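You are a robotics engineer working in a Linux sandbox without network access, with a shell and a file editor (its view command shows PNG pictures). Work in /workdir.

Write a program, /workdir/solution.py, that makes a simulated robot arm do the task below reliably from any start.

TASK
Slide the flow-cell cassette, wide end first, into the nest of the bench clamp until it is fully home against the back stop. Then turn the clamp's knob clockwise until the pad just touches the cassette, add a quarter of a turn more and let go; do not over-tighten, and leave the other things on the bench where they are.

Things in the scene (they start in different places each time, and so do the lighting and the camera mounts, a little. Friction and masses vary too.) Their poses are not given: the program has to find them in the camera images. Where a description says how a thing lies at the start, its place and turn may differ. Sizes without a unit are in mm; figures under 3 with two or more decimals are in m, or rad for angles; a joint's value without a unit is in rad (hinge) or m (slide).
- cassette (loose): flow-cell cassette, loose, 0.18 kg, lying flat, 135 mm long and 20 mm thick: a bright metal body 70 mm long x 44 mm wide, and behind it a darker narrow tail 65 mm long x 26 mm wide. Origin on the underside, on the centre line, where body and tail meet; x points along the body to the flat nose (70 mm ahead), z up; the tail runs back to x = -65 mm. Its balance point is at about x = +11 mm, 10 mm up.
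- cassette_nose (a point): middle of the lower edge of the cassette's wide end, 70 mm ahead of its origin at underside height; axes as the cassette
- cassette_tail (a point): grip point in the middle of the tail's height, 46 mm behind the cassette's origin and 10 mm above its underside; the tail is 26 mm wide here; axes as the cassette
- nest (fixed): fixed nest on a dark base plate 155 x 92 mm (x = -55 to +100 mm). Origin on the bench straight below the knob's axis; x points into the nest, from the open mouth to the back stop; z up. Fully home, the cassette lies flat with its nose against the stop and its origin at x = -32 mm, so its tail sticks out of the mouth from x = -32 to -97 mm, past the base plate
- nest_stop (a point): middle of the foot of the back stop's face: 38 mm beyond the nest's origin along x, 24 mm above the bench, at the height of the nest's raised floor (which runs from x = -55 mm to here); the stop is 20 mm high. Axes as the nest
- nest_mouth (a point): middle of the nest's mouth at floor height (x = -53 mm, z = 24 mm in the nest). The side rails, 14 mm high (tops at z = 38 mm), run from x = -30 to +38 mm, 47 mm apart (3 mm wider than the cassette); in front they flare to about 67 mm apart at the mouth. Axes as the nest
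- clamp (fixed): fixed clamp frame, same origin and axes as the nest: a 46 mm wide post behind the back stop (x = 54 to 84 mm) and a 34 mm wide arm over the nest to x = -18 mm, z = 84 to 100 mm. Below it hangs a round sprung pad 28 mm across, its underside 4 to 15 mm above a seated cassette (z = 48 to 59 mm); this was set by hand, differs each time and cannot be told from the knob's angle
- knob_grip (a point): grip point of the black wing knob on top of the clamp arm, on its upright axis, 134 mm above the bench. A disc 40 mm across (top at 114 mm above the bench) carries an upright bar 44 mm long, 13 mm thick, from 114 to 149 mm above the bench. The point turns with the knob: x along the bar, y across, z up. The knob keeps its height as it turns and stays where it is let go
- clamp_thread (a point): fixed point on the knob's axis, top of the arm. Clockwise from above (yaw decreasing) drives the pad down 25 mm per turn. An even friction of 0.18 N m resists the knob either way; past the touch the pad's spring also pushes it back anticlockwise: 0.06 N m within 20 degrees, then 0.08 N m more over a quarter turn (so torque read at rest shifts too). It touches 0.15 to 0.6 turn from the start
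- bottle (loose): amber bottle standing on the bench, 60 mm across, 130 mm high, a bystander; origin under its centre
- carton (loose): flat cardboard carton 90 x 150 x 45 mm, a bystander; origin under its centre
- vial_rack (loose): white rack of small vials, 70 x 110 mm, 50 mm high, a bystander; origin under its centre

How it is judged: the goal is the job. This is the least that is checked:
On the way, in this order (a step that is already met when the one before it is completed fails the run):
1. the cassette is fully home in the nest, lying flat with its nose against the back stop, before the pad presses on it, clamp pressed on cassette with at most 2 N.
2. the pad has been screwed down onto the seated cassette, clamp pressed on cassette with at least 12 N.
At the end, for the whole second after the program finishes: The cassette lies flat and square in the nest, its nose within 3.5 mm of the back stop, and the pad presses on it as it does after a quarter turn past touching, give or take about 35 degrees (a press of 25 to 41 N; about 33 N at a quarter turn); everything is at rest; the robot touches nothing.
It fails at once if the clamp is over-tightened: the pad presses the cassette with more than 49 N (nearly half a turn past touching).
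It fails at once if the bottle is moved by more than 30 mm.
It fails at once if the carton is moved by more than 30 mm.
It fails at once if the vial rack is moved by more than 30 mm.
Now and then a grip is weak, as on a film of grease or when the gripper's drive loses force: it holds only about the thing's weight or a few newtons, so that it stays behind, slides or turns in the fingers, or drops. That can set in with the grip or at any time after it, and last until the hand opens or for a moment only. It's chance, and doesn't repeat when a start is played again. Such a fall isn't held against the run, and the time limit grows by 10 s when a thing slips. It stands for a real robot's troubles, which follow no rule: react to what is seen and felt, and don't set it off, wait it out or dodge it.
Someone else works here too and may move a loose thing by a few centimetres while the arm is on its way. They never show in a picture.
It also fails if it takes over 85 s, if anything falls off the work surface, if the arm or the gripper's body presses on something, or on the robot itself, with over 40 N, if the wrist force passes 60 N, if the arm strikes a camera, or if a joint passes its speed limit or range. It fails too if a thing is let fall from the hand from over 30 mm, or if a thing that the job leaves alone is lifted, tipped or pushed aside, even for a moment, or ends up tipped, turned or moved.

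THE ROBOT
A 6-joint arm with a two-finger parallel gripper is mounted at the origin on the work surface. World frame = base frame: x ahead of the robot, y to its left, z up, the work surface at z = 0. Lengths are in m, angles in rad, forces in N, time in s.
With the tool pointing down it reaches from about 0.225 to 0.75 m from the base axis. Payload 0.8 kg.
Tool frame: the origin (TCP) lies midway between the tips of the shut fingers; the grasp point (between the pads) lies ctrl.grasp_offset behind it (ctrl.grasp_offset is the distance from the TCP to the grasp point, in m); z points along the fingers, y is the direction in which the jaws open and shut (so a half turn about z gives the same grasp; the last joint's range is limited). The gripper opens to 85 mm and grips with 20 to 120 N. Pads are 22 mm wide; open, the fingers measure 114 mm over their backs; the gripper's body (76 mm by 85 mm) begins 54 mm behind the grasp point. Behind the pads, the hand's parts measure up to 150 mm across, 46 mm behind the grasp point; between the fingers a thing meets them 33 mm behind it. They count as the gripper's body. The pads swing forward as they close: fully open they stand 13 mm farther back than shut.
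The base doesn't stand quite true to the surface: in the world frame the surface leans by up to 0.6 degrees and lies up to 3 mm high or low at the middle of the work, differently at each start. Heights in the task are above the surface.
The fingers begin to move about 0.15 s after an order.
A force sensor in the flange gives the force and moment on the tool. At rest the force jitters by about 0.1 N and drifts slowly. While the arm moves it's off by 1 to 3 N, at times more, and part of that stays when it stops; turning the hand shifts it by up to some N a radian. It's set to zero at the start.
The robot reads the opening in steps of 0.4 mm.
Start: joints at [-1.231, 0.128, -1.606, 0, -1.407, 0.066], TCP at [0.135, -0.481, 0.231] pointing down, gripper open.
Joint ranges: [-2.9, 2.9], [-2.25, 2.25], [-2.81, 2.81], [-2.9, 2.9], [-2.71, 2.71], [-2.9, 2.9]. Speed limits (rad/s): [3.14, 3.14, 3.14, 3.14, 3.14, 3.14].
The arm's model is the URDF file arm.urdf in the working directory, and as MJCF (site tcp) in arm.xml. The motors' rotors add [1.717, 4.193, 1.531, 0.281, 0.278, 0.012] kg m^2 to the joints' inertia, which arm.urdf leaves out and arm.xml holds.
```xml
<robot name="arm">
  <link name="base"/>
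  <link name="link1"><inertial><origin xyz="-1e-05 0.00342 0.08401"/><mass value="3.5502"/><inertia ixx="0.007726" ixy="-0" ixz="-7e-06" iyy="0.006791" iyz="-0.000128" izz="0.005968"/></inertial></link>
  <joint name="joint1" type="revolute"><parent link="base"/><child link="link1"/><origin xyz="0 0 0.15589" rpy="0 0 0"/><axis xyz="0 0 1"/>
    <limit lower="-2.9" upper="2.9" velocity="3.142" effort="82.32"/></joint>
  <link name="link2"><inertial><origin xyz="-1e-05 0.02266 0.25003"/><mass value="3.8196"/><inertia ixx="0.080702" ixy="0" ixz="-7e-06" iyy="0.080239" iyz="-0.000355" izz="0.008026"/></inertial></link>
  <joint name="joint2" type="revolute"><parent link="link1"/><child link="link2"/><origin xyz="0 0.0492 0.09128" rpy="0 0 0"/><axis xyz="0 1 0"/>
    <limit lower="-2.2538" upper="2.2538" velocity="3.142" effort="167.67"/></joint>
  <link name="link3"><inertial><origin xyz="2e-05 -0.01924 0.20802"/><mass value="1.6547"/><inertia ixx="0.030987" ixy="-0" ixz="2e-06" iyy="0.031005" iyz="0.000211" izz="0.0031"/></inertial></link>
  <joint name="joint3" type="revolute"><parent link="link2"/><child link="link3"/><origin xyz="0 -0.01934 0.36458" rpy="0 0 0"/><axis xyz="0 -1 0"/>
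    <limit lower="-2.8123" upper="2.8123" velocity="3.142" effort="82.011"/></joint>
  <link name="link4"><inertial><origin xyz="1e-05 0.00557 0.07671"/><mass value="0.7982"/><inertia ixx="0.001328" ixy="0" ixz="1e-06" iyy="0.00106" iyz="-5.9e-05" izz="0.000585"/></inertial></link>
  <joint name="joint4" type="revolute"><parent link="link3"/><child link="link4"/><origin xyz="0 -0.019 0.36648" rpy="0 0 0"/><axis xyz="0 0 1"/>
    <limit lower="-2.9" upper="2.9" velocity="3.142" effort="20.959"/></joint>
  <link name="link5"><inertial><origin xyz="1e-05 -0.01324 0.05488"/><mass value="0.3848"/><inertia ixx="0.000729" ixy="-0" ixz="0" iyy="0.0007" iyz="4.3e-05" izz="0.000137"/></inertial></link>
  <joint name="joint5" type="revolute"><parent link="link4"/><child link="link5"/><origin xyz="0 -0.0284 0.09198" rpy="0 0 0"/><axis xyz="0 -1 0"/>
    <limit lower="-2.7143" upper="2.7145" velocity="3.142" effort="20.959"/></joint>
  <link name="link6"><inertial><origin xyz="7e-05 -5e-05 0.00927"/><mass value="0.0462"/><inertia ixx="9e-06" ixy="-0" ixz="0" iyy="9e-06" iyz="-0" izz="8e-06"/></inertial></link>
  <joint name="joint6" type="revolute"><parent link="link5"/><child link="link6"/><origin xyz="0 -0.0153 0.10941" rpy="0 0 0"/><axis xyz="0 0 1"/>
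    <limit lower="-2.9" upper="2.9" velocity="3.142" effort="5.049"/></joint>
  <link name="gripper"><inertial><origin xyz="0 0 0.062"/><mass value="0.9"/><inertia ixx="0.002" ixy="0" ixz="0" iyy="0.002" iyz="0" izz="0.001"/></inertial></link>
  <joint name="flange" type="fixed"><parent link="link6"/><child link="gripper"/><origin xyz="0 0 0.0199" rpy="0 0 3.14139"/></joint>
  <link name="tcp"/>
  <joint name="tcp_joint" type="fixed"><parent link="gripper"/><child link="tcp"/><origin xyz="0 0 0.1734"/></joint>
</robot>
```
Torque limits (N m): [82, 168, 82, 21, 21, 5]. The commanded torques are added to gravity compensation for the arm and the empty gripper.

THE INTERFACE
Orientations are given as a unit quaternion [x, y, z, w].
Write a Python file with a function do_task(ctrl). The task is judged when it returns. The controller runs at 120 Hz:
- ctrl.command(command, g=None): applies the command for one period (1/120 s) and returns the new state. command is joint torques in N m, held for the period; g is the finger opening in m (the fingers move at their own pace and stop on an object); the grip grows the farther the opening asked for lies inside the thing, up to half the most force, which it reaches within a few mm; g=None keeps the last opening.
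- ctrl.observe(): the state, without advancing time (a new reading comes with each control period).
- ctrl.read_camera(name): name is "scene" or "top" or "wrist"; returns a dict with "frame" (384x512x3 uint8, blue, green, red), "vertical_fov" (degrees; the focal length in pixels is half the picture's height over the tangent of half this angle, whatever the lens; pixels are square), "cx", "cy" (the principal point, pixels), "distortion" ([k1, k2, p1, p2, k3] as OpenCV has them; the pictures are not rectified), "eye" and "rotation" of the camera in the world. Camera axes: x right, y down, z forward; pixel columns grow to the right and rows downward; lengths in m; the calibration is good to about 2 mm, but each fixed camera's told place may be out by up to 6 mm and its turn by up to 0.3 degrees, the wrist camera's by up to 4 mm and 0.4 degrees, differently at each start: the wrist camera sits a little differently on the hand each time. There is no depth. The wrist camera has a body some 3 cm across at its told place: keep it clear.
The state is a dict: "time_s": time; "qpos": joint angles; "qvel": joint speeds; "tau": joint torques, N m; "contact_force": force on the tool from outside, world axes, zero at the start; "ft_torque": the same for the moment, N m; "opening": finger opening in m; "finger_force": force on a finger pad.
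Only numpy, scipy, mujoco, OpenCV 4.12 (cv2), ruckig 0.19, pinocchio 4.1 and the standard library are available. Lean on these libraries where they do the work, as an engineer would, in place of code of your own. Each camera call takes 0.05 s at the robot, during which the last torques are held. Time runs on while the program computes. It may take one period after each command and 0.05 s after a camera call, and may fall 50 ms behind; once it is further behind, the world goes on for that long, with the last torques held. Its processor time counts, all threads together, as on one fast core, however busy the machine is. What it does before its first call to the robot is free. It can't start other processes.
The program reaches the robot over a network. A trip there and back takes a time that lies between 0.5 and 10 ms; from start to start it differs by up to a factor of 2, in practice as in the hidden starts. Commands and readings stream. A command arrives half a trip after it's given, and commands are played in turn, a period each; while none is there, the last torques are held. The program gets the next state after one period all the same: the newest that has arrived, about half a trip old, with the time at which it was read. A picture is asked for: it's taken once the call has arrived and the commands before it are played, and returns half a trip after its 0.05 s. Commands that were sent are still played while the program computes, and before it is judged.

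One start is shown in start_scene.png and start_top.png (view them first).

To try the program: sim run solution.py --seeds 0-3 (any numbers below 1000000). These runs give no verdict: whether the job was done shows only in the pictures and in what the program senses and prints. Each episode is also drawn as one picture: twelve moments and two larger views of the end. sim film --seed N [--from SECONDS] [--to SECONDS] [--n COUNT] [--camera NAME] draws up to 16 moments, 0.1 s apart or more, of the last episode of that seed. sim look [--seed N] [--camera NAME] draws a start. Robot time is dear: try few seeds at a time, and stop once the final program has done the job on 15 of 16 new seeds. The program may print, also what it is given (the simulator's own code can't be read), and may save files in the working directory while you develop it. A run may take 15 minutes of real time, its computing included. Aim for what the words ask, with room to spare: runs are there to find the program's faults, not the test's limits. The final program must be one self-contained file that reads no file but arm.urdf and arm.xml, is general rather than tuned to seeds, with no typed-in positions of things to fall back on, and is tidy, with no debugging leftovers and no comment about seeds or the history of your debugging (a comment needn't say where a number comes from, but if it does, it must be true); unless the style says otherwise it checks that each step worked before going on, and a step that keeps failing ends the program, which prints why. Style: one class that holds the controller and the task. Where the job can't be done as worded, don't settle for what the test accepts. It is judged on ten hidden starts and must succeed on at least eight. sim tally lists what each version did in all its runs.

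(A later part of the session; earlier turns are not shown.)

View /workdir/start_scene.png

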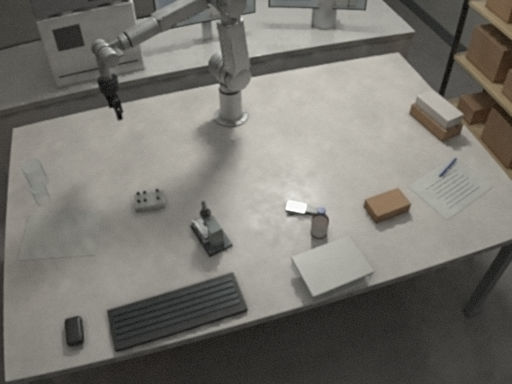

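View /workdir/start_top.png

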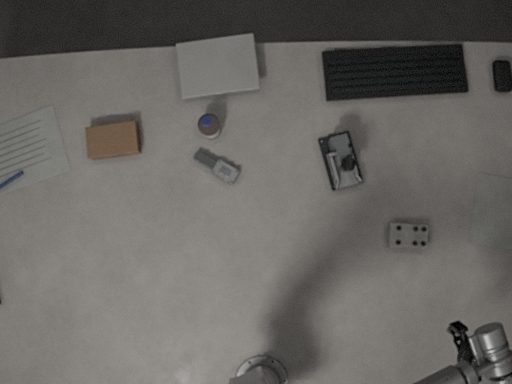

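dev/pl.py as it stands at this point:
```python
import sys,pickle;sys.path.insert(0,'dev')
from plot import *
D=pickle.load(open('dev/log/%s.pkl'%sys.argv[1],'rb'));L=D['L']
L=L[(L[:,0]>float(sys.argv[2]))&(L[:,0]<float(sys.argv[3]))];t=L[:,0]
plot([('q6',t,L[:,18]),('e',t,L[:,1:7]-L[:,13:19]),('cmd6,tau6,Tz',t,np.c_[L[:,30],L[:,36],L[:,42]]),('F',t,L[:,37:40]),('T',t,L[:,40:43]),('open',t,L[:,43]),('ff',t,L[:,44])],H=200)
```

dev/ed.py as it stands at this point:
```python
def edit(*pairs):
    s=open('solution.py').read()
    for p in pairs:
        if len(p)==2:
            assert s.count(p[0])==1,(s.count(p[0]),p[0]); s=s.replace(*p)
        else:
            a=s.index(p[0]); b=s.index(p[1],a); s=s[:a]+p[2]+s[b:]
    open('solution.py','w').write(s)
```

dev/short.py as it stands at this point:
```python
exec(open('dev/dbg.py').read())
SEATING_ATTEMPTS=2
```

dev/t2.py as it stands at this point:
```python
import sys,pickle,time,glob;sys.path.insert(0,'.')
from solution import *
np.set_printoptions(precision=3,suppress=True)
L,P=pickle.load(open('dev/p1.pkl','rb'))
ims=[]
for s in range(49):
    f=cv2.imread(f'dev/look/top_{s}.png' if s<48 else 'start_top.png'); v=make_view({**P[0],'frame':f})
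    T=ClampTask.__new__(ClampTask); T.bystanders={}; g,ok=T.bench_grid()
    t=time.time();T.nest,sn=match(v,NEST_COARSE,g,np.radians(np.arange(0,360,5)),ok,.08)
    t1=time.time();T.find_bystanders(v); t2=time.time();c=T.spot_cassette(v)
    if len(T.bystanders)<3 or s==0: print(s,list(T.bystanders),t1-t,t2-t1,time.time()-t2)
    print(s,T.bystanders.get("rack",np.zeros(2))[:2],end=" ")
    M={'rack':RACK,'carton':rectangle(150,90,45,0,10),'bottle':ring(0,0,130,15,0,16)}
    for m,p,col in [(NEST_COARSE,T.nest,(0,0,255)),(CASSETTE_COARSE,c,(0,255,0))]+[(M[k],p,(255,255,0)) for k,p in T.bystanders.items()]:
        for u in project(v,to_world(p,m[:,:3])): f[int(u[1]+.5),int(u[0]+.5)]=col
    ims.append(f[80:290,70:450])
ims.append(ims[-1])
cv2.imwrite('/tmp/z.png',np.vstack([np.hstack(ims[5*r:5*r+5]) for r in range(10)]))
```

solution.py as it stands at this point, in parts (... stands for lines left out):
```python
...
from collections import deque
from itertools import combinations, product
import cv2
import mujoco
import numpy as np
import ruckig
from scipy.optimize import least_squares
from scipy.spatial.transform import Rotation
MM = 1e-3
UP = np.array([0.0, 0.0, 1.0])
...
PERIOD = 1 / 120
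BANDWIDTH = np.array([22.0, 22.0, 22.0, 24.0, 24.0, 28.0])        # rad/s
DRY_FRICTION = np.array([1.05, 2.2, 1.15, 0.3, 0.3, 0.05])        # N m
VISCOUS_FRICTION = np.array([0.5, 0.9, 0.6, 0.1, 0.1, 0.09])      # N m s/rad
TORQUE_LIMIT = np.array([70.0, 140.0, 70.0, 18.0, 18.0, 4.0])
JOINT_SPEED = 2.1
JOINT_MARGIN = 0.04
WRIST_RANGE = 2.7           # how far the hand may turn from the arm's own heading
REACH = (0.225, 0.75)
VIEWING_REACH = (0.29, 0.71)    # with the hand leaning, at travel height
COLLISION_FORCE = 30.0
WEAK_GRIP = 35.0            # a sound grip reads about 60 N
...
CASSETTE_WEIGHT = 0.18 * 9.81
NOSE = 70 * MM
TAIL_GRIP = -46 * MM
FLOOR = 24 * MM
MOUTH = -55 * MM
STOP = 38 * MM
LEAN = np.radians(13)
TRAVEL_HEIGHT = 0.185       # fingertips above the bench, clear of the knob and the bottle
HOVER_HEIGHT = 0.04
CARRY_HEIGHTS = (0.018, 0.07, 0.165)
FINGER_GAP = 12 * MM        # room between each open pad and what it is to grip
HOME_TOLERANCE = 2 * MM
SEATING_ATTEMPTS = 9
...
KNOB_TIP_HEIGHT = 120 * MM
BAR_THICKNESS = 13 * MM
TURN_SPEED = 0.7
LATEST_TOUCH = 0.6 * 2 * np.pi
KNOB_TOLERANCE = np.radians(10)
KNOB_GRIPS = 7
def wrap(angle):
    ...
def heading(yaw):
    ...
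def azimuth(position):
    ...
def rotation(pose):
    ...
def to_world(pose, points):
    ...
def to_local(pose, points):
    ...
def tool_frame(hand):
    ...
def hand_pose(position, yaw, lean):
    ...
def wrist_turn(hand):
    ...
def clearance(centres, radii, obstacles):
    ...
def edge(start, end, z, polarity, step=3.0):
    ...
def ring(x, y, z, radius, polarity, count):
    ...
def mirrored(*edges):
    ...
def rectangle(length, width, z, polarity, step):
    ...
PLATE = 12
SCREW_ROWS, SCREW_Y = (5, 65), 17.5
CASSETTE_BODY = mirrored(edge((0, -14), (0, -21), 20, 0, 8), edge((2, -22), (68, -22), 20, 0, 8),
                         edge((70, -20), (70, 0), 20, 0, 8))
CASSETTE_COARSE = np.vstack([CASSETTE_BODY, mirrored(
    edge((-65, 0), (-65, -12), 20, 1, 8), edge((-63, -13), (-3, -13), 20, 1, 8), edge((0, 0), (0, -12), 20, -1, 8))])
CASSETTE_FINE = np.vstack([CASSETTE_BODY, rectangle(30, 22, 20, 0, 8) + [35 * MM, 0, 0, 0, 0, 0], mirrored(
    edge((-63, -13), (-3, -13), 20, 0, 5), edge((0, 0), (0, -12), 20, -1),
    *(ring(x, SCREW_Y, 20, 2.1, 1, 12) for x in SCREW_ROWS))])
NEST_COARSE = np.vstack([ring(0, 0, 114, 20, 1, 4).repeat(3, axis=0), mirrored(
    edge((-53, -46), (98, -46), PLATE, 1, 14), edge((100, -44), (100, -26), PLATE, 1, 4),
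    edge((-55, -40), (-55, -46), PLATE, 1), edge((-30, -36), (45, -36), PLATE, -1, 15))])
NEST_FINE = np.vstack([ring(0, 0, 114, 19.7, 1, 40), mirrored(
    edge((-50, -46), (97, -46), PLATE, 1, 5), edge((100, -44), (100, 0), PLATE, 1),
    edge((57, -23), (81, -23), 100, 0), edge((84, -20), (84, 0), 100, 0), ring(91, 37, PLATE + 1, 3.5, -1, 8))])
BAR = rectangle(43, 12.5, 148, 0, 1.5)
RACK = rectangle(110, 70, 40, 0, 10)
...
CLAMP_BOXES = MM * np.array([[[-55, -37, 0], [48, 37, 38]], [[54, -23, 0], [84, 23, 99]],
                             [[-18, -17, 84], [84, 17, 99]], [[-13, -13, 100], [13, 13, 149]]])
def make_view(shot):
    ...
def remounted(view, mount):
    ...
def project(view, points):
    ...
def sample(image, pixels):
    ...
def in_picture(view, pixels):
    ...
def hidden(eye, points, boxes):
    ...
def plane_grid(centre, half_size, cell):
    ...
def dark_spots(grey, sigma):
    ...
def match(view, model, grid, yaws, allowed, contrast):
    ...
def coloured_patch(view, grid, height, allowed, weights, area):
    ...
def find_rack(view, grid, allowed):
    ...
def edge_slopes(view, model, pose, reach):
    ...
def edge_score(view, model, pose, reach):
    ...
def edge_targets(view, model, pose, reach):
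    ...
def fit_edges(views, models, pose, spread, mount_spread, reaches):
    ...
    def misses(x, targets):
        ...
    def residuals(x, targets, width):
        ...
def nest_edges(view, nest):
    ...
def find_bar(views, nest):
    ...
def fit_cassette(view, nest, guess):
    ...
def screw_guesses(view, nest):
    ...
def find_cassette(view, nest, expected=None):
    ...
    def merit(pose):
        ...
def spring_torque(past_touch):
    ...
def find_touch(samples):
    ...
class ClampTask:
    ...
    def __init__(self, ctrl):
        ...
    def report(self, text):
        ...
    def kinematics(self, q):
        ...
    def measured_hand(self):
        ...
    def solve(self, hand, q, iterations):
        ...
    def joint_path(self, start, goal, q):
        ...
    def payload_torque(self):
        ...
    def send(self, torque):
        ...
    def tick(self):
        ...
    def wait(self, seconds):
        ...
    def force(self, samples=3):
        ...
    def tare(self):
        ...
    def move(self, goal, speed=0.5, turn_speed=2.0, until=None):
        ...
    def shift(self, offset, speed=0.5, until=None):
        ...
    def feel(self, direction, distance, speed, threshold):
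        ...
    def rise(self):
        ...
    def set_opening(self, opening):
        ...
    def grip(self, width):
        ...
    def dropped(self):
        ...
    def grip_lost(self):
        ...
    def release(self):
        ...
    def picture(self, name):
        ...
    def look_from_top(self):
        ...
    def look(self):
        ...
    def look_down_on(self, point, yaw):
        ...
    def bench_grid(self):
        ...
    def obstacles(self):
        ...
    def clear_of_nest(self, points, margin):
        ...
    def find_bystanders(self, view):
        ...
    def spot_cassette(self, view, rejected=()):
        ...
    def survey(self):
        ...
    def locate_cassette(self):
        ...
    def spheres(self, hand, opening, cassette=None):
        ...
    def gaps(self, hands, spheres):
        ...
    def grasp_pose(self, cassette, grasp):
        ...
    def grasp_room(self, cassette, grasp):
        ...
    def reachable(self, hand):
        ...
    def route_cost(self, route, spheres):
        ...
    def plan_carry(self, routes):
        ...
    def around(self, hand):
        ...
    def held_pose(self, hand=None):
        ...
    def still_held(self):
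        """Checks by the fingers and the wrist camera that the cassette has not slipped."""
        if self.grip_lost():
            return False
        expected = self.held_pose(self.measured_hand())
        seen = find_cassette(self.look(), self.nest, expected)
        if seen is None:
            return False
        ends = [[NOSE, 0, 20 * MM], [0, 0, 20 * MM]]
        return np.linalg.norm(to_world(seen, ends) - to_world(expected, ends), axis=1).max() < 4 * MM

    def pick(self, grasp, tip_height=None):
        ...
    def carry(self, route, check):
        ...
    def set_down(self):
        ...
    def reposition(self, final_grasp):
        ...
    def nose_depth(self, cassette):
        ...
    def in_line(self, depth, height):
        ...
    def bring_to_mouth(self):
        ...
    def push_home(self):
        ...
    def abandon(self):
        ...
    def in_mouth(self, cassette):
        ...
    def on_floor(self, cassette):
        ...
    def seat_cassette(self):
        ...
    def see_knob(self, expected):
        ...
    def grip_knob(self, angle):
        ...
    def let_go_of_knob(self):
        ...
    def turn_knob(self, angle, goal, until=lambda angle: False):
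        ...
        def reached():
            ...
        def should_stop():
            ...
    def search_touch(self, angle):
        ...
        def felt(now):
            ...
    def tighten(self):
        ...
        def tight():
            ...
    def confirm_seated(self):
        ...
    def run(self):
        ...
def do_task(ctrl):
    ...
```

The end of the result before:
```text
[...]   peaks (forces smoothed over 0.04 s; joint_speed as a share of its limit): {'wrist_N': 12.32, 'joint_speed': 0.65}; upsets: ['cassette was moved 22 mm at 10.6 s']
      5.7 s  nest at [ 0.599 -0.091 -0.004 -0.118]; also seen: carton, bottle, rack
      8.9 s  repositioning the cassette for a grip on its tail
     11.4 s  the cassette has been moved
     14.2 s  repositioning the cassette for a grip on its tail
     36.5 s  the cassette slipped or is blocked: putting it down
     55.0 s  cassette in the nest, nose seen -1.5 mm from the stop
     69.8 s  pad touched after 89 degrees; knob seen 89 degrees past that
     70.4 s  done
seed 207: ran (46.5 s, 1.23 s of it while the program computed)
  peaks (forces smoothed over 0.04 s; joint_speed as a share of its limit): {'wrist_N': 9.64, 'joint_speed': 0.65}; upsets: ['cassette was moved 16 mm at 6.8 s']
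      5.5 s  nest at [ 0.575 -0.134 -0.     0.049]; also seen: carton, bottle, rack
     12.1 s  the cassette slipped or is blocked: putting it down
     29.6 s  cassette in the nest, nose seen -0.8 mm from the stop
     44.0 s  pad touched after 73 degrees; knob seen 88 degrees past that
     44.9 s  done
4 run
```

```bash
cd /workdir; sim film --seed 206 --from 29 --to 44 --n 16 --camera wrist;  sim film --seed 207 --from 10.8 --to 13.5 --n 8 --camera wrist
```

```text
picture: /workdir/pics/part_0_206.png
picture: /workdir/pics/part_1_207.png
```

View /workdir/pics/part_0_206.png

View /workdir/pics/part_1_207.png

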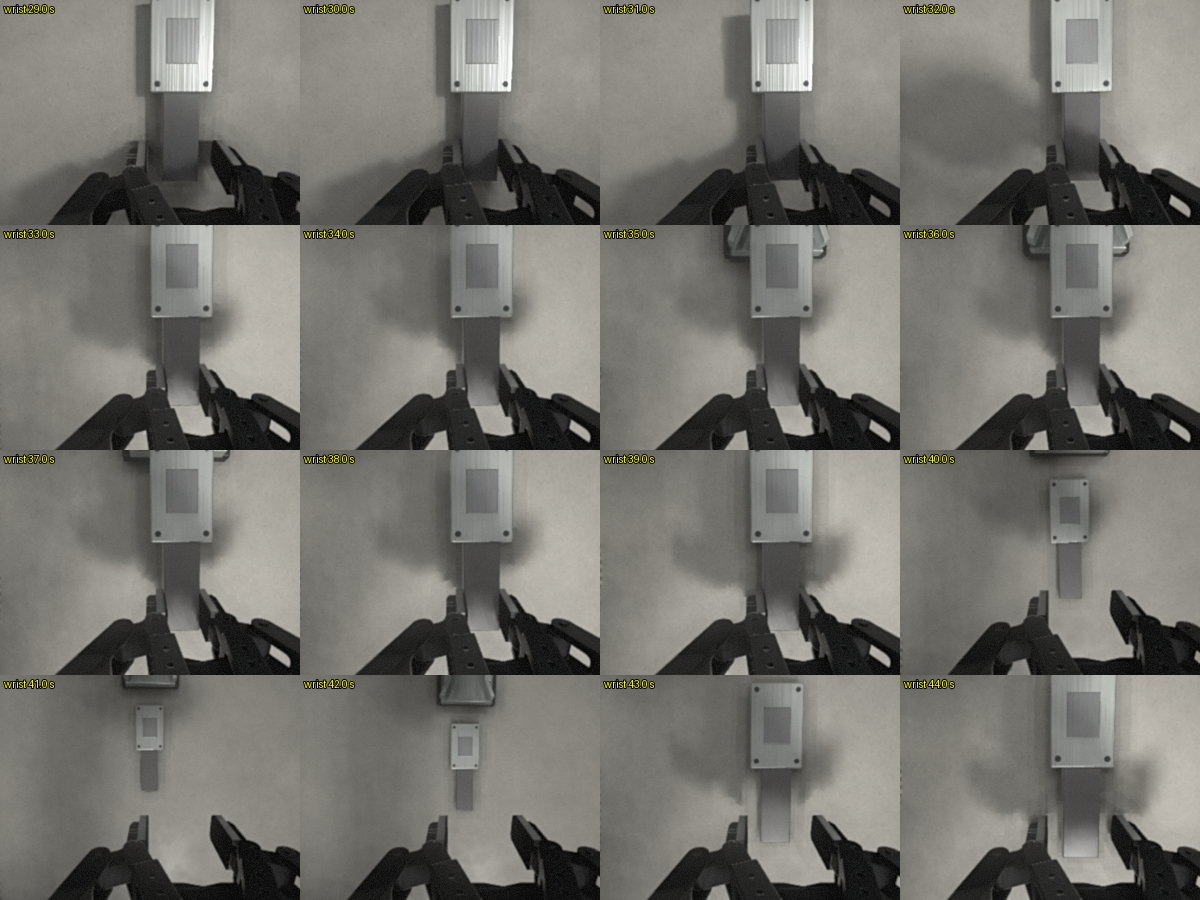

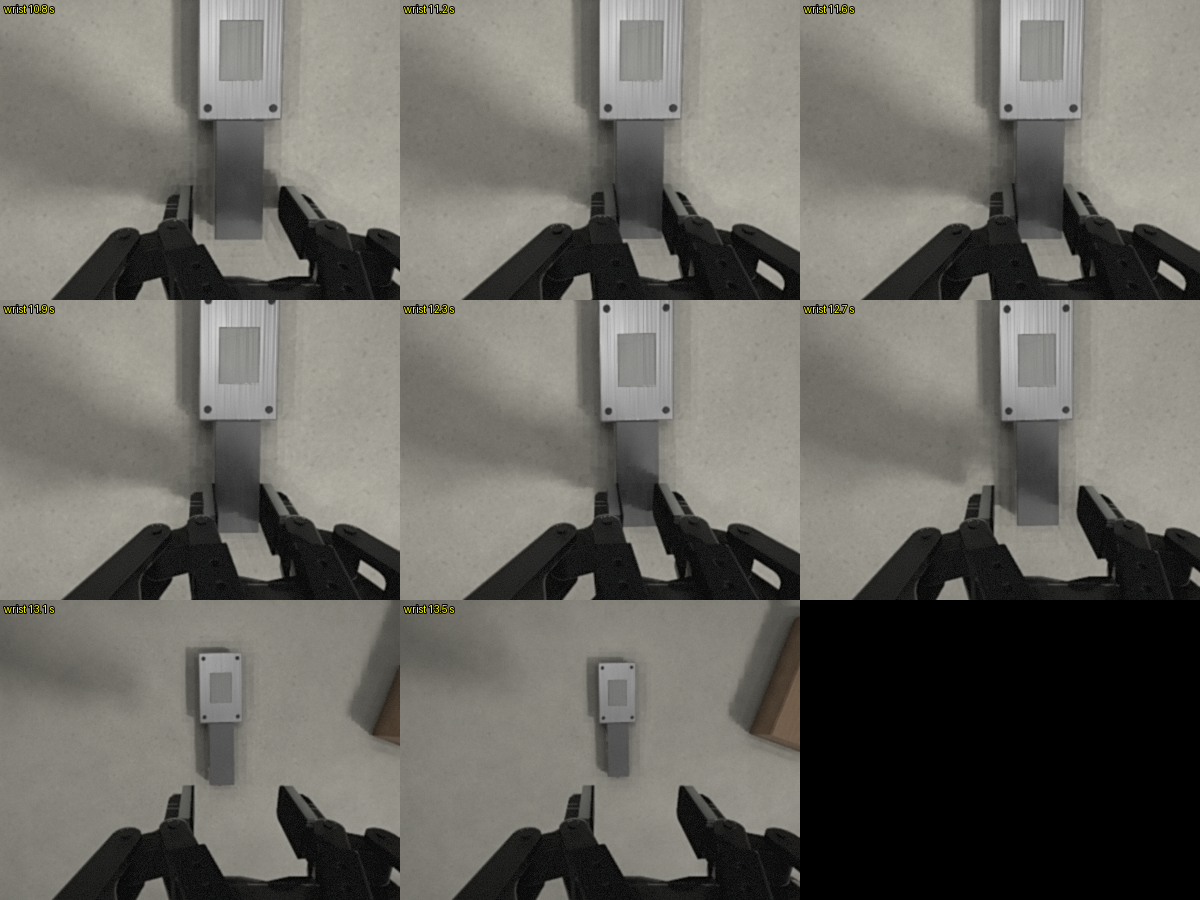

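```bash
cd /workdir; printf "exec(open('dev/dbg.py').read())\nSEATING_ATTEMPTS=3\n" > dev/short.py; sim run dev/short.py --seeds 206; python dev/pl.py $(ls -t dev/log | head -1 | sed s/.pkl//) 33 39
```

View /tmp/p.png

```text
seed 206: ran (40.83 s, 1.22 s of it while the program computed)
  peaks (forces smoothed over 0.04 s; joint_speed as a share of its limit): {'wrist_N': 10.15, 'joint_speed': 0.65}; upsets: ['cassette was moved 22 mm at 10.6 s']
  printed:
       nestfit (array([ 0.5986, -0.0913, -0.0044, -0.1181, -0.0028, -0.0003]), array([-0.0002,  0.0023, -0.0009,  0.0004, -0.0016, -0.0001]), np.float64(0.8629441624365483))
      5.6 s  nest at [ 0.599 -0.091 -0.004 -0.118]; also seen: carton, bottle, rack
       cas [0.86 0.87 0.89 0.87 0.88] sc 0.80 rel hand mm [  67.6   22.  -190.5] yaw -77.9 pitch 0.3 z -10.0
      8.9 s  repositioning the cassette for a grip on its tail
       cas [0.19 0.76 0.68 0.74 0.8  0.84] sc 0.60 rel hand mm [ 38.   20.6 -36.9] yaw -179.9 pitch 0.3 z -7.1
     11.4 s  the cassette has been moved
       cas [0.9  0.86 0.89 0.88 0.88] sc 0.79 rel hand mm [  75.7   23.6 -190.6] yaw -81.5 pitch 0.2 z -10.0
     14.3 s  repositioning the cassette for a grip on its tail
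       cas [0.74 0.67 0.69 0.82 0.74 0.82] sc 0.57 rel hand mm [ 30.1  -0.  -35.7] yaw -179.1 pitch 3.5 z -5.9
       18.8 feel [ 0.4449  0.268  -0.0102]
       19.5 grip 42.6 63.6N
       cas [0.83] sc 0.48 rel hand mm [29.8 -0.7 -1.7] yaw -179.2 pitch 3.4 z -6.0
       route 128 2 z 0.013 [0.5581 0.1029]
       22.5 feel [ 0.4451  0.0677 -0.0041]
       cas [0.94 0.94 0.92 0.93 0.92] sc 0.81 rel hand mm [  75.7   21.6 -191.8] yaw -14.9 pitch -0.0 z -11.2
       cas [0.88] sc 0.89 rel hand mm [ 45.8  -1.  -36.6] yaw -0.2 pitch -0.1 z -7.8
       29.2 feel [ 0.4424  0.1433 -0.0045]
       29.9 grip 24.7 60.6N
       cas [0.84] sc 0.58 rel hand mm [46.3 -0.7 -8.3] yaw 1.1 pitch -0.2 z -7.0
       route 205 3 z 0.019 [0.7074 0.0178]
       cas [0.88] sc 0.59 rel hand mm [46.4 -0.7 -9. ] yaw 1.1 pitch -0.3 z 10.1
       cas [0.8] sc 0.58 rel hand mm [46.4 -0.3 -7.2] yaw 0.5 pitch -0.3 z 26.3
       36.0 feel [ 0.4462 -0.0731  0.0254]
       cas [0.78 0.51 0.66 0.77 0.83 0.79] sc 0.60 rel hand mm [47.1 -0.2 -7.1] yaw 1.0 pitch -2.8 z 19.4
     36.2 s  the cassette slipped or is blocked: putting it down
       38.9 feel [ 0.3997 -0.0677  0.0013]
     39.3 s  giving up: the cassette could not be seated
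        dev/log/598_91.pkl
seed 206 drawn, picture: /workdir/pics/film_33_206.png
1 run
```

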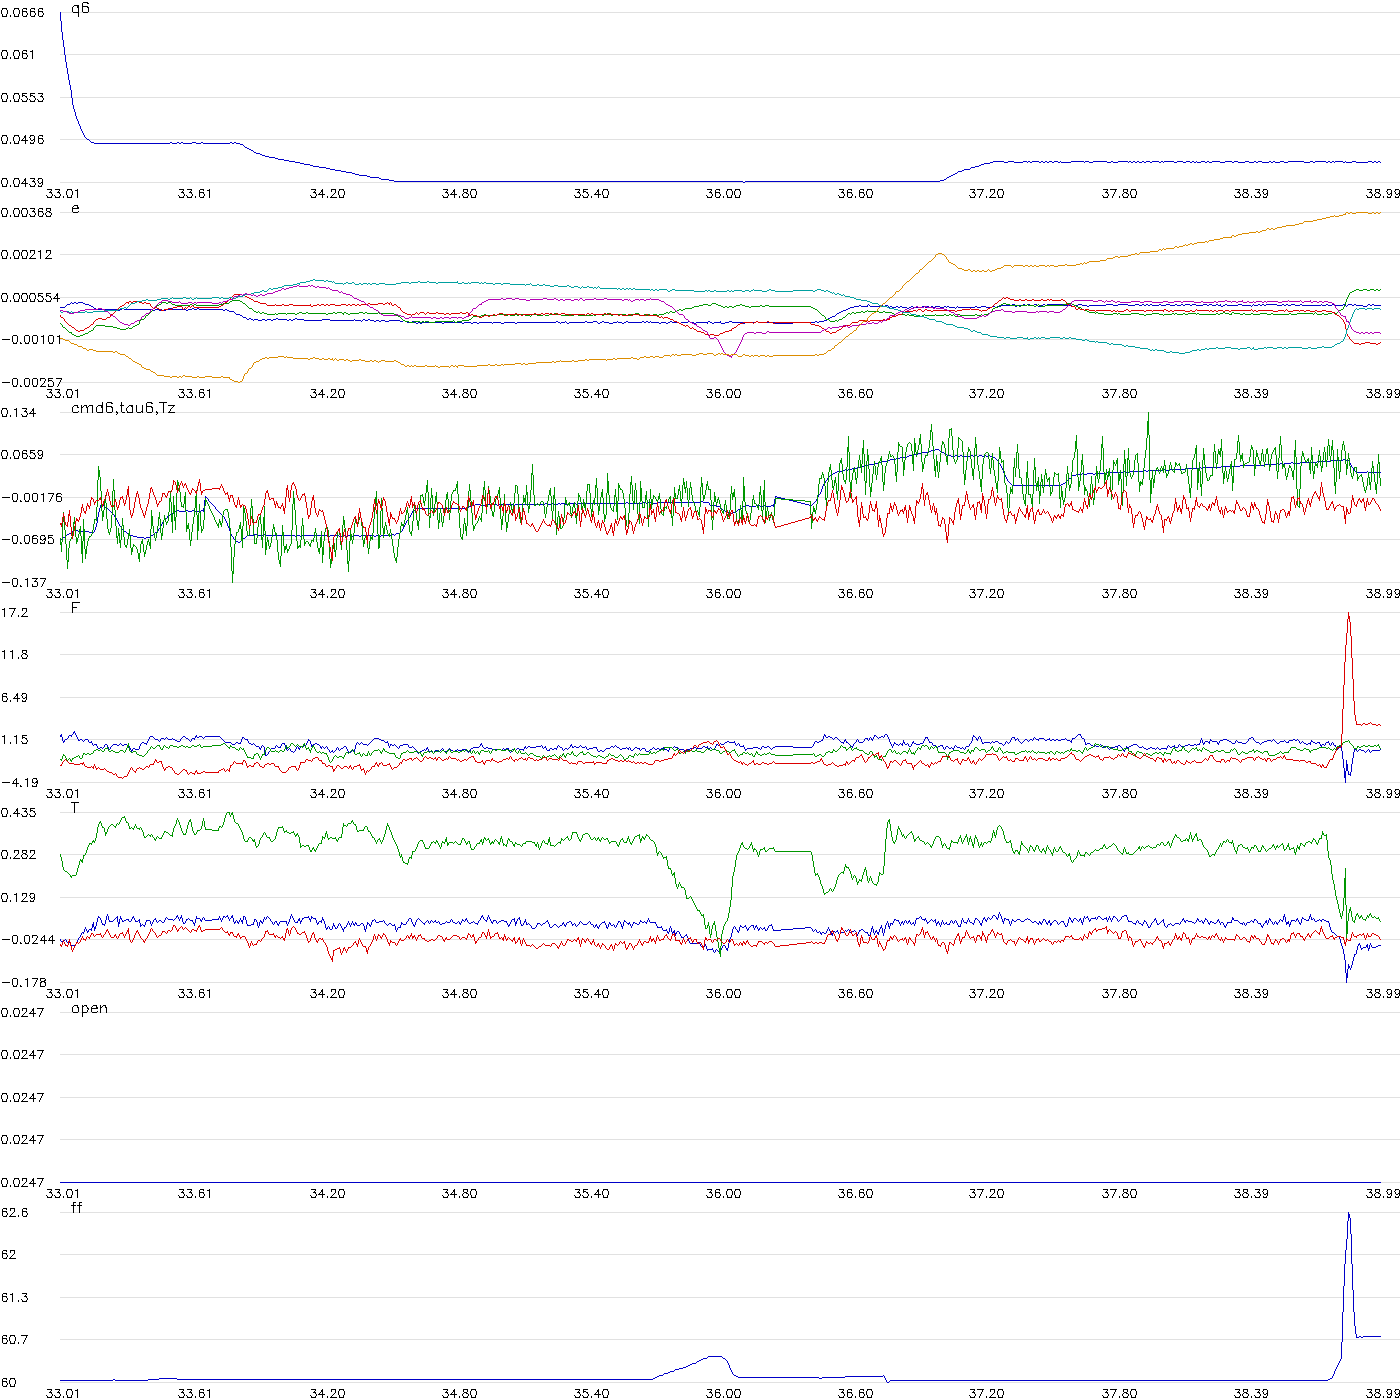

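```bash
cd /workdir; python - <<'E'
import sys;sys.path.insert(0,'dev')
from ed import edit
edit(
('''        seen = find_cassette(self.look(), self.nest, expected)
''','    def pick(','''        seen, agreement = fit_cassette(self.look(), self.nest, expected)
        ends = [[NOSE, 0, 20 * MM], [0, 0, 20 * MM]]
        strayed = np.linalg.norm(to_world(seen, ends) - to_world(expected, ends), axis=1).max()
        return agreement > 0.66 and strayed < 4.5 * MM

'''))
E
for r in 300-303 304-307; do sim run solution.py --seeds $r | grep -v -e drawn -e printed -e 'nest at'; done
```

```text
seed 300: ran (54.27 s, 0.68 s of it while the program computed)
  peaks (forces smoothed over 0.04 s; joint_speed as a share of its limit): {'wrist_N': 10.18, 'joint_speed': 0.65}; upsets: ['cassette was moved 15 mm at 7.3 s']
      8.7 s  repositioning the cassette for a grip on its tail
     36.0 s  cassette in the nest, nose seen -1.4 mm from the stop
     52.1 s  pad touched after 128 degrees; knob seen 88 degrees past that
     52.7 s  done
seed 301: ran (51.64 s, 0.73 s of it while the program computed)
  peaks (forces smoothed over 0.04 s; joint_speed as a share of its limit): {'wrist_N': 10.51, 'joint_speed': 0.65}; upsets: ['cassette was moved 23 mm at 7.3 s']
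     16.4 s  the cassette slipped or is blocked: putting it down
     33.1 s  cassette in the nest, nose seen -1.3 mm from the stop
     49.1 s  pad touched after 140 degrees; knob seen 89 degrees past that
     50.1 s  done
seed 302: ran (39.76 s, 0.86 s of it while the program computed)
  peaks (forces smoothed over 0.04 s; joint_speed as a share of its limit): {'wrist_N': 8.83, 'joint_speed': 0.65}; upsets: ['cassette was moved 35 mm at 6.8 s']
     22.8 s  cassette in the nest, nose seen -1.5 mm from the stop
     37.3 s  pad touched after 68 degrees; knob seen 88 degrees past that
     38.1 s  done
seed 303: ran (43.21 s, 0.87 s of it while the program computed)
  peaks (forces smoothed over 0.04 s; joint_speed as a share of its limit): {'wrist_N': 10.08, 'joint_speed': 0.65}
     23.5 s  cassette in the nest, nose seen -1.0 mm from the stop
     41.0 s  pad touched after 166 degrees; knob seen 88 degrees past that
     41.6 s  done
4 run
seed 304: ran (63.49 s, 0.86 s of it while the program computed)
  peaks (forces smoothed over 0.04 s; joint_speed as a share of its limit): {'wrist_N': 11.56, 'joint_speed': 0.65}
      8.8 s  repositioning the cassette for a grip on its tail
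     25.1 s  the cassette slipped or is blocked: putting it down
     42.9 s  cassette in the nest, nose seen -0.8 mm from the stop
     61.0 s  pad touched after 193 degrees; knob seen 88 degrees past that
     61.9 s  done
seed 305: ran (43.49 s, 0.88 s of it while the program computed)
  peaks (forces smoothed over 0.04 s; joint_speed as a share of its limit): {'wrist_N': 10.08, 'joint_speed': 0.66}; upsets: ['cassette was moved 32 mm at 7.2 s']
     25.4 s  cassette in the nest, nose seen -1.5 mm from the stop
     41.0 s  pad touched after 116 degrees; knob seen 90 degrees past that
     41.9 s  done
seed 306: ran (57.23 s, 0.93 s of it while the program computed)
  peaks (forces smoothed over 0.04 s; joint_speed as a share of its limit): {'wrist_N': 10.52, 'joint_speed': 0.65}; upsets: ['cassette was moved 31 mm at 6.8 s']
     14.2 s  the cassette slipped or is blocked: putting it down
     21.7 s  the cassette slipped or is blocked: putting it down
     38.5 s  cassette in the nest, nose seen -0.3 mm from the stop
     54.6 s  pad touched after 141 degrees; knob seen 90 degrees past that
     55.6 s  done
seed 307: ran (43.67 s, 0.76 s of it while the program computed)
  peaks (forces smoothed over 0.04 s; joint_speed as a share of its limit): {'wrist_N': 11.85, 'joint_speed': 0.65}
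     22.9 s  cassette in the nest, nose seen -0.9 mm from the stop
     41.1 s  pad touched after 200 degrees; knob seen 89 degrees past that
     42.1 s  done
4 run
```

```bash
cd /workdir; a=$(sim film --seed 301 --from 12 --to 16.5 --n 4 --camera wrist|cut -d' ' -f2); b=$(sim film --seed 304 --from 23.9 --to 25.2 --n 4 --camera wrist|cut -d' ' -f2); c=$(sim film --seed 306 --from 12.9 --to 14.3 --n 4 --camera wrist|cut -d' ' -f2); d=$(sim film --seed 306 --from 19.9 --to 21.8 --n 4 --camera wrist|cut -d' ' -f2); python -c "
import cv2,sys,numpy as np
I=[cv2.imread(f) for f in sys.argv[1:]];print([i.shape for i in I]);I=[cv2.resize(i,(900,int(900*i.shape[0]/i.shape[1]))) for i in I]
cv2.imwrite('/tmp/z.png',np.vstack([np.hstack(I[:2]),np.hstack(I[2:])]))" $a $b $c $d
```

View /tmp/z.png

```text
[(900, 1200, 3), (900, 1200, 3), (900, 1200, 3), (900, 1200, 3)]
```

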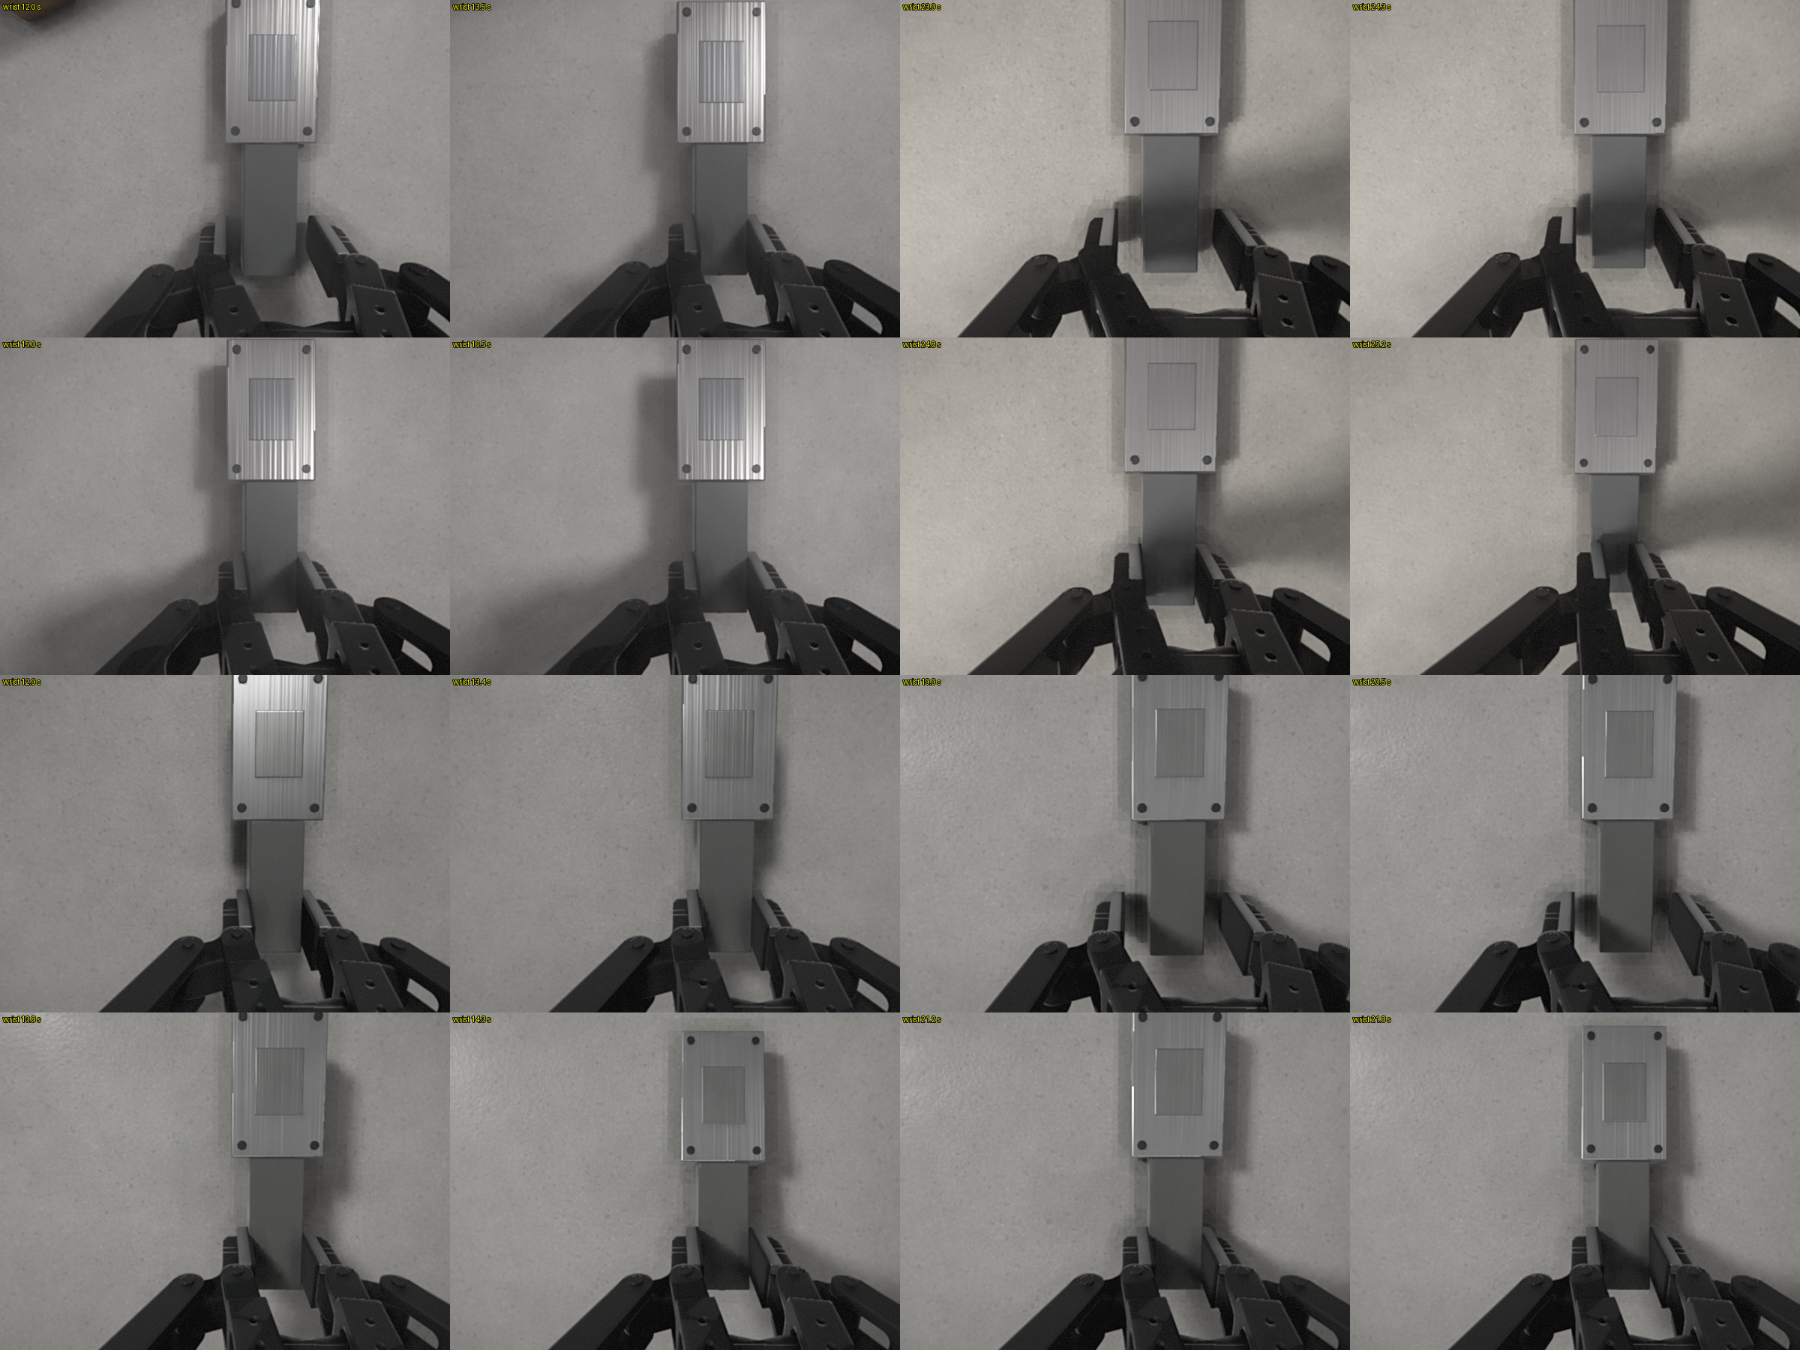

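```bash
cd /workdir; for r in 308-311 312-315; do sim run solution.py --seeds $r | grep -v -e printed -e 'nest at'; done
```

```text
seed 308: ran (41.83 s, 0.88 s of it while the program computed)
  peaks (forces smoothed over 0.04 s; joint_speed as a share of its limit): {'wrist_N': 11.07, 'joint_speed': 0.65}; upsets: ['cassette was moved 21 mm at 6.9 s']
     23.1 s  cassette in the nest, nose seen -1.6 mm from the stop
     39.4 s  pad touched after 133 degrees; knob seen 88 degrees past that
     40.2 s  done
seed 309: ran (42.35 s, 0.92 s of it while the program computed)
  peaks (forces smoothed over 0.04 s; joint_speed as a share of its limit): {'wrist_N': 10.92, 'joint_speed': 0.65}
     22.8 s  cassette in the nest, nose seen -1.3 mm from the stop
     40.0 s  pad touched after 156 degrees; knob seen 87 degrees past that
     40.7 s  done
seed 310: ran (44.38 s, 0.83 s of it while the program computed)
  peaks (forces smoothed over 0.04 s; joint_speed as a share of its limit): {'wrist_N': 9.81, 'joint_speed': 0.65}
     23.7 s  cassette in the nest, nose seen -0.8 mm from the stop
     41.9 s  pad touched after 192 degrees; knob seen 87 degrees past that
     42.8 s  done
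seed 311: ran (43.64 s, 1.03 s of it while the program computed)
  peaks (forces smoothed over 0.04 s; joint_speed as a share of its limit): {'wrist_N': 9.69, 'joint_speed': 0.65}
     23.0 s  cassette in the nest, nose seen -1.4 mm from the stop
     41.0 s  pad touched after 192 degrees; knob seen 88 degrees past that
     42.0 s  done
seed 308 drawn, picture: /workdir/pics/film_45_308.png
seed 309 drawn, picture: /workdir/pics/film_45_309.png
seed 310 drawn, picture: /workdir/pics/film_45_310.png
seed 311 drawn, picture: /workdir/pics/film_45_311.png
4 run
seed 312: ran (35.22 s, 1.02 s of it while the program computed)
  peaks (forces smoothed over 0.04 s; joint_speed as a share of its limit): {'wrist_N': 11.05, 'joint_speed': 0.63}; upsets: ['cassette was moved 31 mm at 7.2 s']
     22.4 s  cassette in the nest, nose seen -0.8 mm from the stop
     33.0 s  pad touched after 64 degrees; knob seen 87 degrees past that
     33.6 s  done
seed 313: ran (41.54 s, 0.96 s of it while the program computed)
  peaks (forces smoothed over 0.04 s; joint_speed as a share of its limit): {'wrist_N': 11.14, 'joint_speed': 0.63}; upsets: ['cassette was moved 16 mm at 1.9 s']
     23.1 s  cassette in the nest, nose seen -1.5 mm from the stop
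     39.4 s  pad touched after 137 degrees; knob seen 87 degrees past that
     40.0 s  done
seed 314: ran (55.61 s, 1.03 s of it while the program computed)
  peaks (forces smoothed over 0.04 s; joint_speed as a share of its limit): {'wrist_N': 9.07, 'joint_speed': 0.65}; upsets: ['cassette was moved 18 mm at 7.5 s']
      8.7 s  repositioning the cassette for a grip on its tail
     37.3 s  cassette in the nest, nose seen -1.3 mm from the stop
     53.1 s  pad touched after 120 degrees; knob seen 88 degrees past that
     54.0 s  done
seed 315: ran (42.87 s, 0.78 s of it while the program computed)
  peaks (forces smoothed over 0.04 s; joint_speed as a share of its limit): {'wrist_N': 10.52, 'joint_speed': 0.65}
     23.0 s  cassette in the nest, nose seen -1.1 mm from the stop
     40.4 s  pad touched after 169 degrees; knob seen 87 degrees past that
     41.3 s  done
seed 312 drawn, picture: /workdir/pics/film_49_312.png
seed 313 drawn, picture: /workdir/pics/film_49_313.png
seed 314 drawn, picture: /workdir/pics/film_49_314.png
seed 315 drawn, picture: /workdir/pics/film_49_315.png
4 run
```

```bash
cd /workdir; for s in $(seq 300 315); do sim look --seed $s --camera top >/dev/null; cp pics/$(ls -t pics | head -1) dev/look/top_$s.png; done; python - <<'E'
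import cv2,glob,numpy as np
T=[]
for s in range(300,316):
    f=cv2.imread(glob.glob(f'pics/film_*_{s}.png')[0]); w=f[675:,:600]; t=cv2.resize(f[675:,600:],(512,384),interpolation=cv2.INTER_AREA); a=cv2.imread(f'dev/look/top_{s}.png')
    d=np.clip(128+2.5*(t.astype(float)-a),0,255).astype(np.uint8)[70:290,60:460]
    T.append(np.hstack([cv2.resize(w[20:330,225:385],(114,220),interpolation=cv2.INTER_AREA),d]))
cv2.imwrite('/tmp/z.png',np.vstack([np.hstack(T[i:i+4]) for i in range(0,16,4)]))
import ast,re
src=open('solution.py').read()
for n in ast.walk(ast.parse(src)):
    name=n.name if isinstance(n,ast.FunctionDef) else n.id if isinstance(n,ast.Name) and n.id.isupper() else None
    if name and len(re.findall(r'\b%s\b'%name,src))<2: print('unused',name)
E
sim tally | tail -30; grep -n -i -e seed -e debug -e 'open(' solution.py
```

View /tmp/z.png

```text
unused do_task
unused __init__
version 1, dev/p0.py: 1 runs, on seeds 0; peak wrist force 0 N, highest fall 0 mm, largest shift of a thing to be left alone 0 mm
version 2, dev/p1.py: 1 runs, on seeds 0; peak wrist force 2 N, highest fall 0 mm, largest shift of a thing to be left alone 0 mm
version 3, dev/dbg.py: 1 runs, on seeds 0; peak wrist force 14 N, highest fall 0 mm, largest shift of a thing to be left alone 0 mm
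version 4, dev/dbg.py: 9 runs, on seeds 1-3,5-8,106-107; peak wrist force 12 N, highest fall 0 mm, largest shift of a thing to be left alone 0 mm
version 5, dev/fA.py: 1 runs, on seeds 29; peak wrist force 12 N, highest fall 0 mm, largest shift of a thing to be left alone 0 mm
version 6, dev/fB.py: 1 runs, on seeds 41; peak wrist force 12 N, highest fall 5 mm, largest shift of a thing to be left alone 0 mm
version 7, dev/fC.py: 1 runs, on seeds 23; peak wrist force 9 N, highest fall 0 mm, largest shift of a thing to be left alone 0 mm
version 8, solution.py: 8 runs, on seeds 100-107; peak wrist force 12 N, highest fall 2 mm, largest shift of a thing to be left alone 0 mm
version 9, dev/short.py: 1 runs, on seeds 107; peak wrist force 7 N, highest fall 0 mm, largest shift of a thing to be left alone 0 mm
version 10, solution.py: 8 runs, on seeds 200-207; peak wrist force 12 N, highest fall 0 mm, largest shift of a thing to be left alone 0 mm
version 11, dev/short.py: 1 runs, on seeds 206; peak wrist force 10 N, highest fall 0 mm, largest shift of a thing to be left alone 0 mm
version 12, solution.py as it stands: 16 runs, on seeds 300-315; peak wrist force 12 N, highest fall 1 mm, largest shift of a thing to be left alone 0 mm
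265:    seed = np.unravel_index(peak.argmax(), peak.shape)
266:    labels = cv2.connectedComponents((tint > 0.65 * peak[seed]).astype(np.uint8))[1]
267:    points = grid[labels == labels[seed]][:, :2]
268:    if peak[seed] < 0.12 or not 0.6 < len(points) * cell ** 2 / area < 1.8:
```

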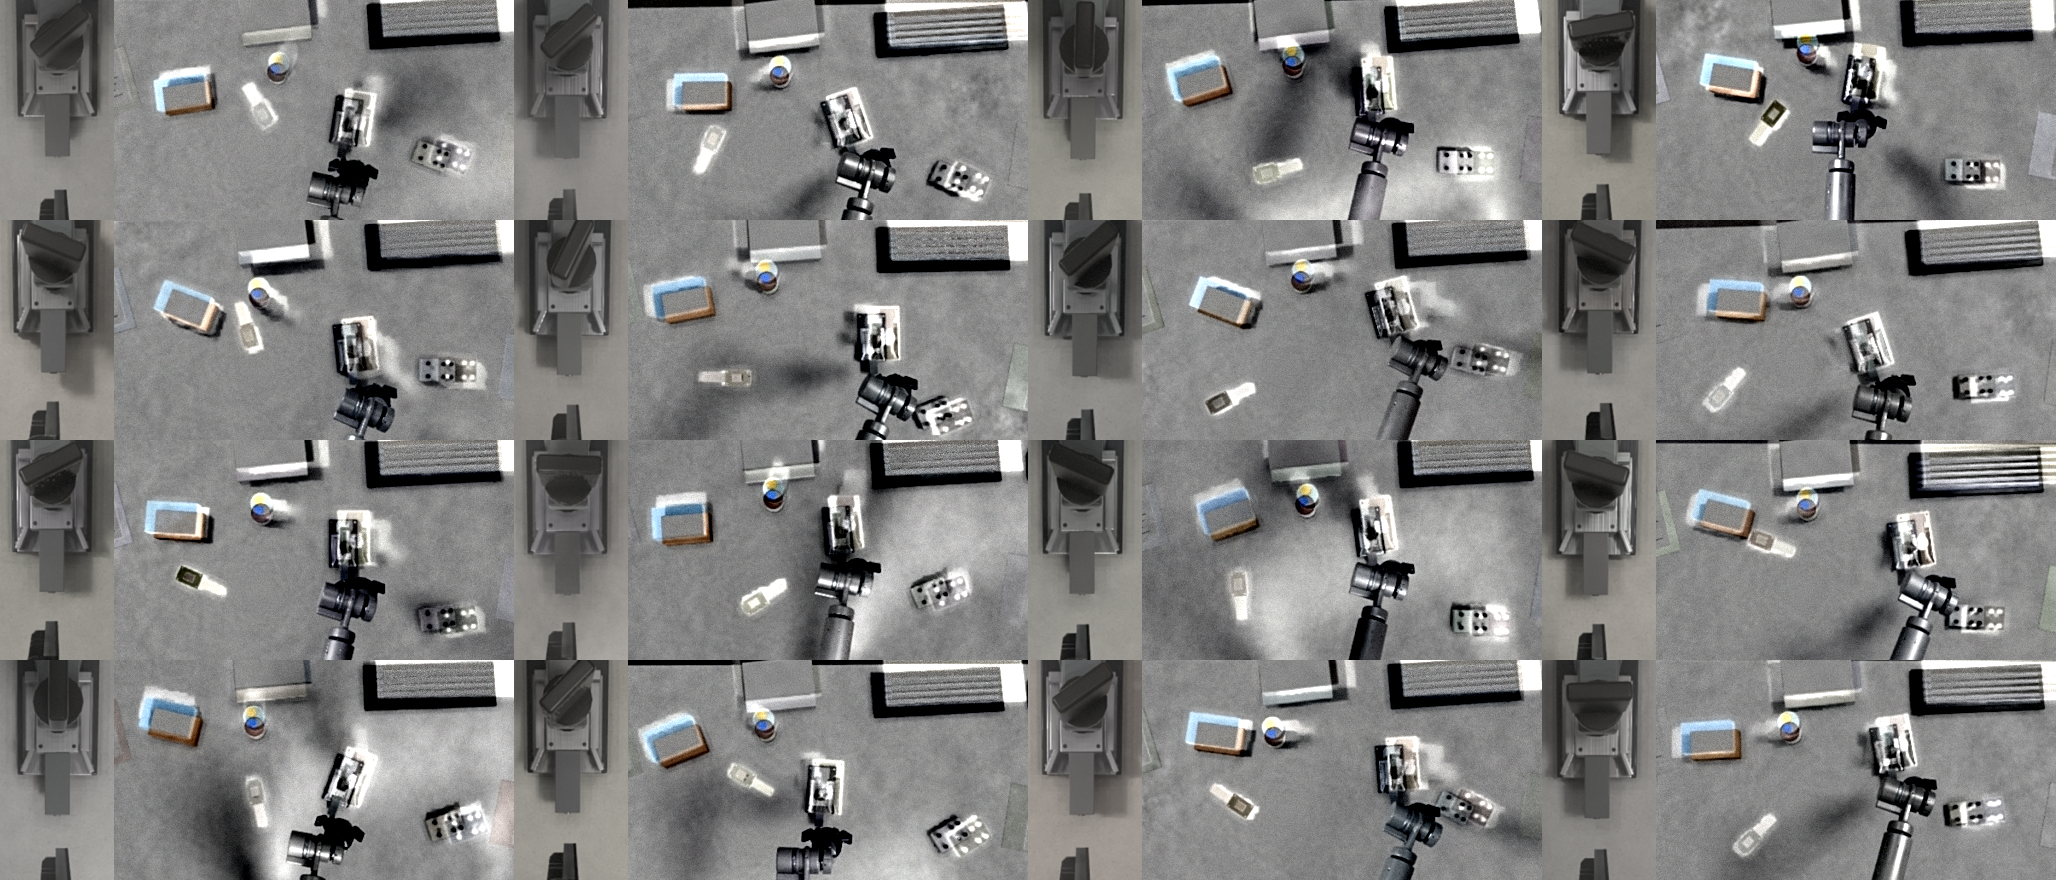

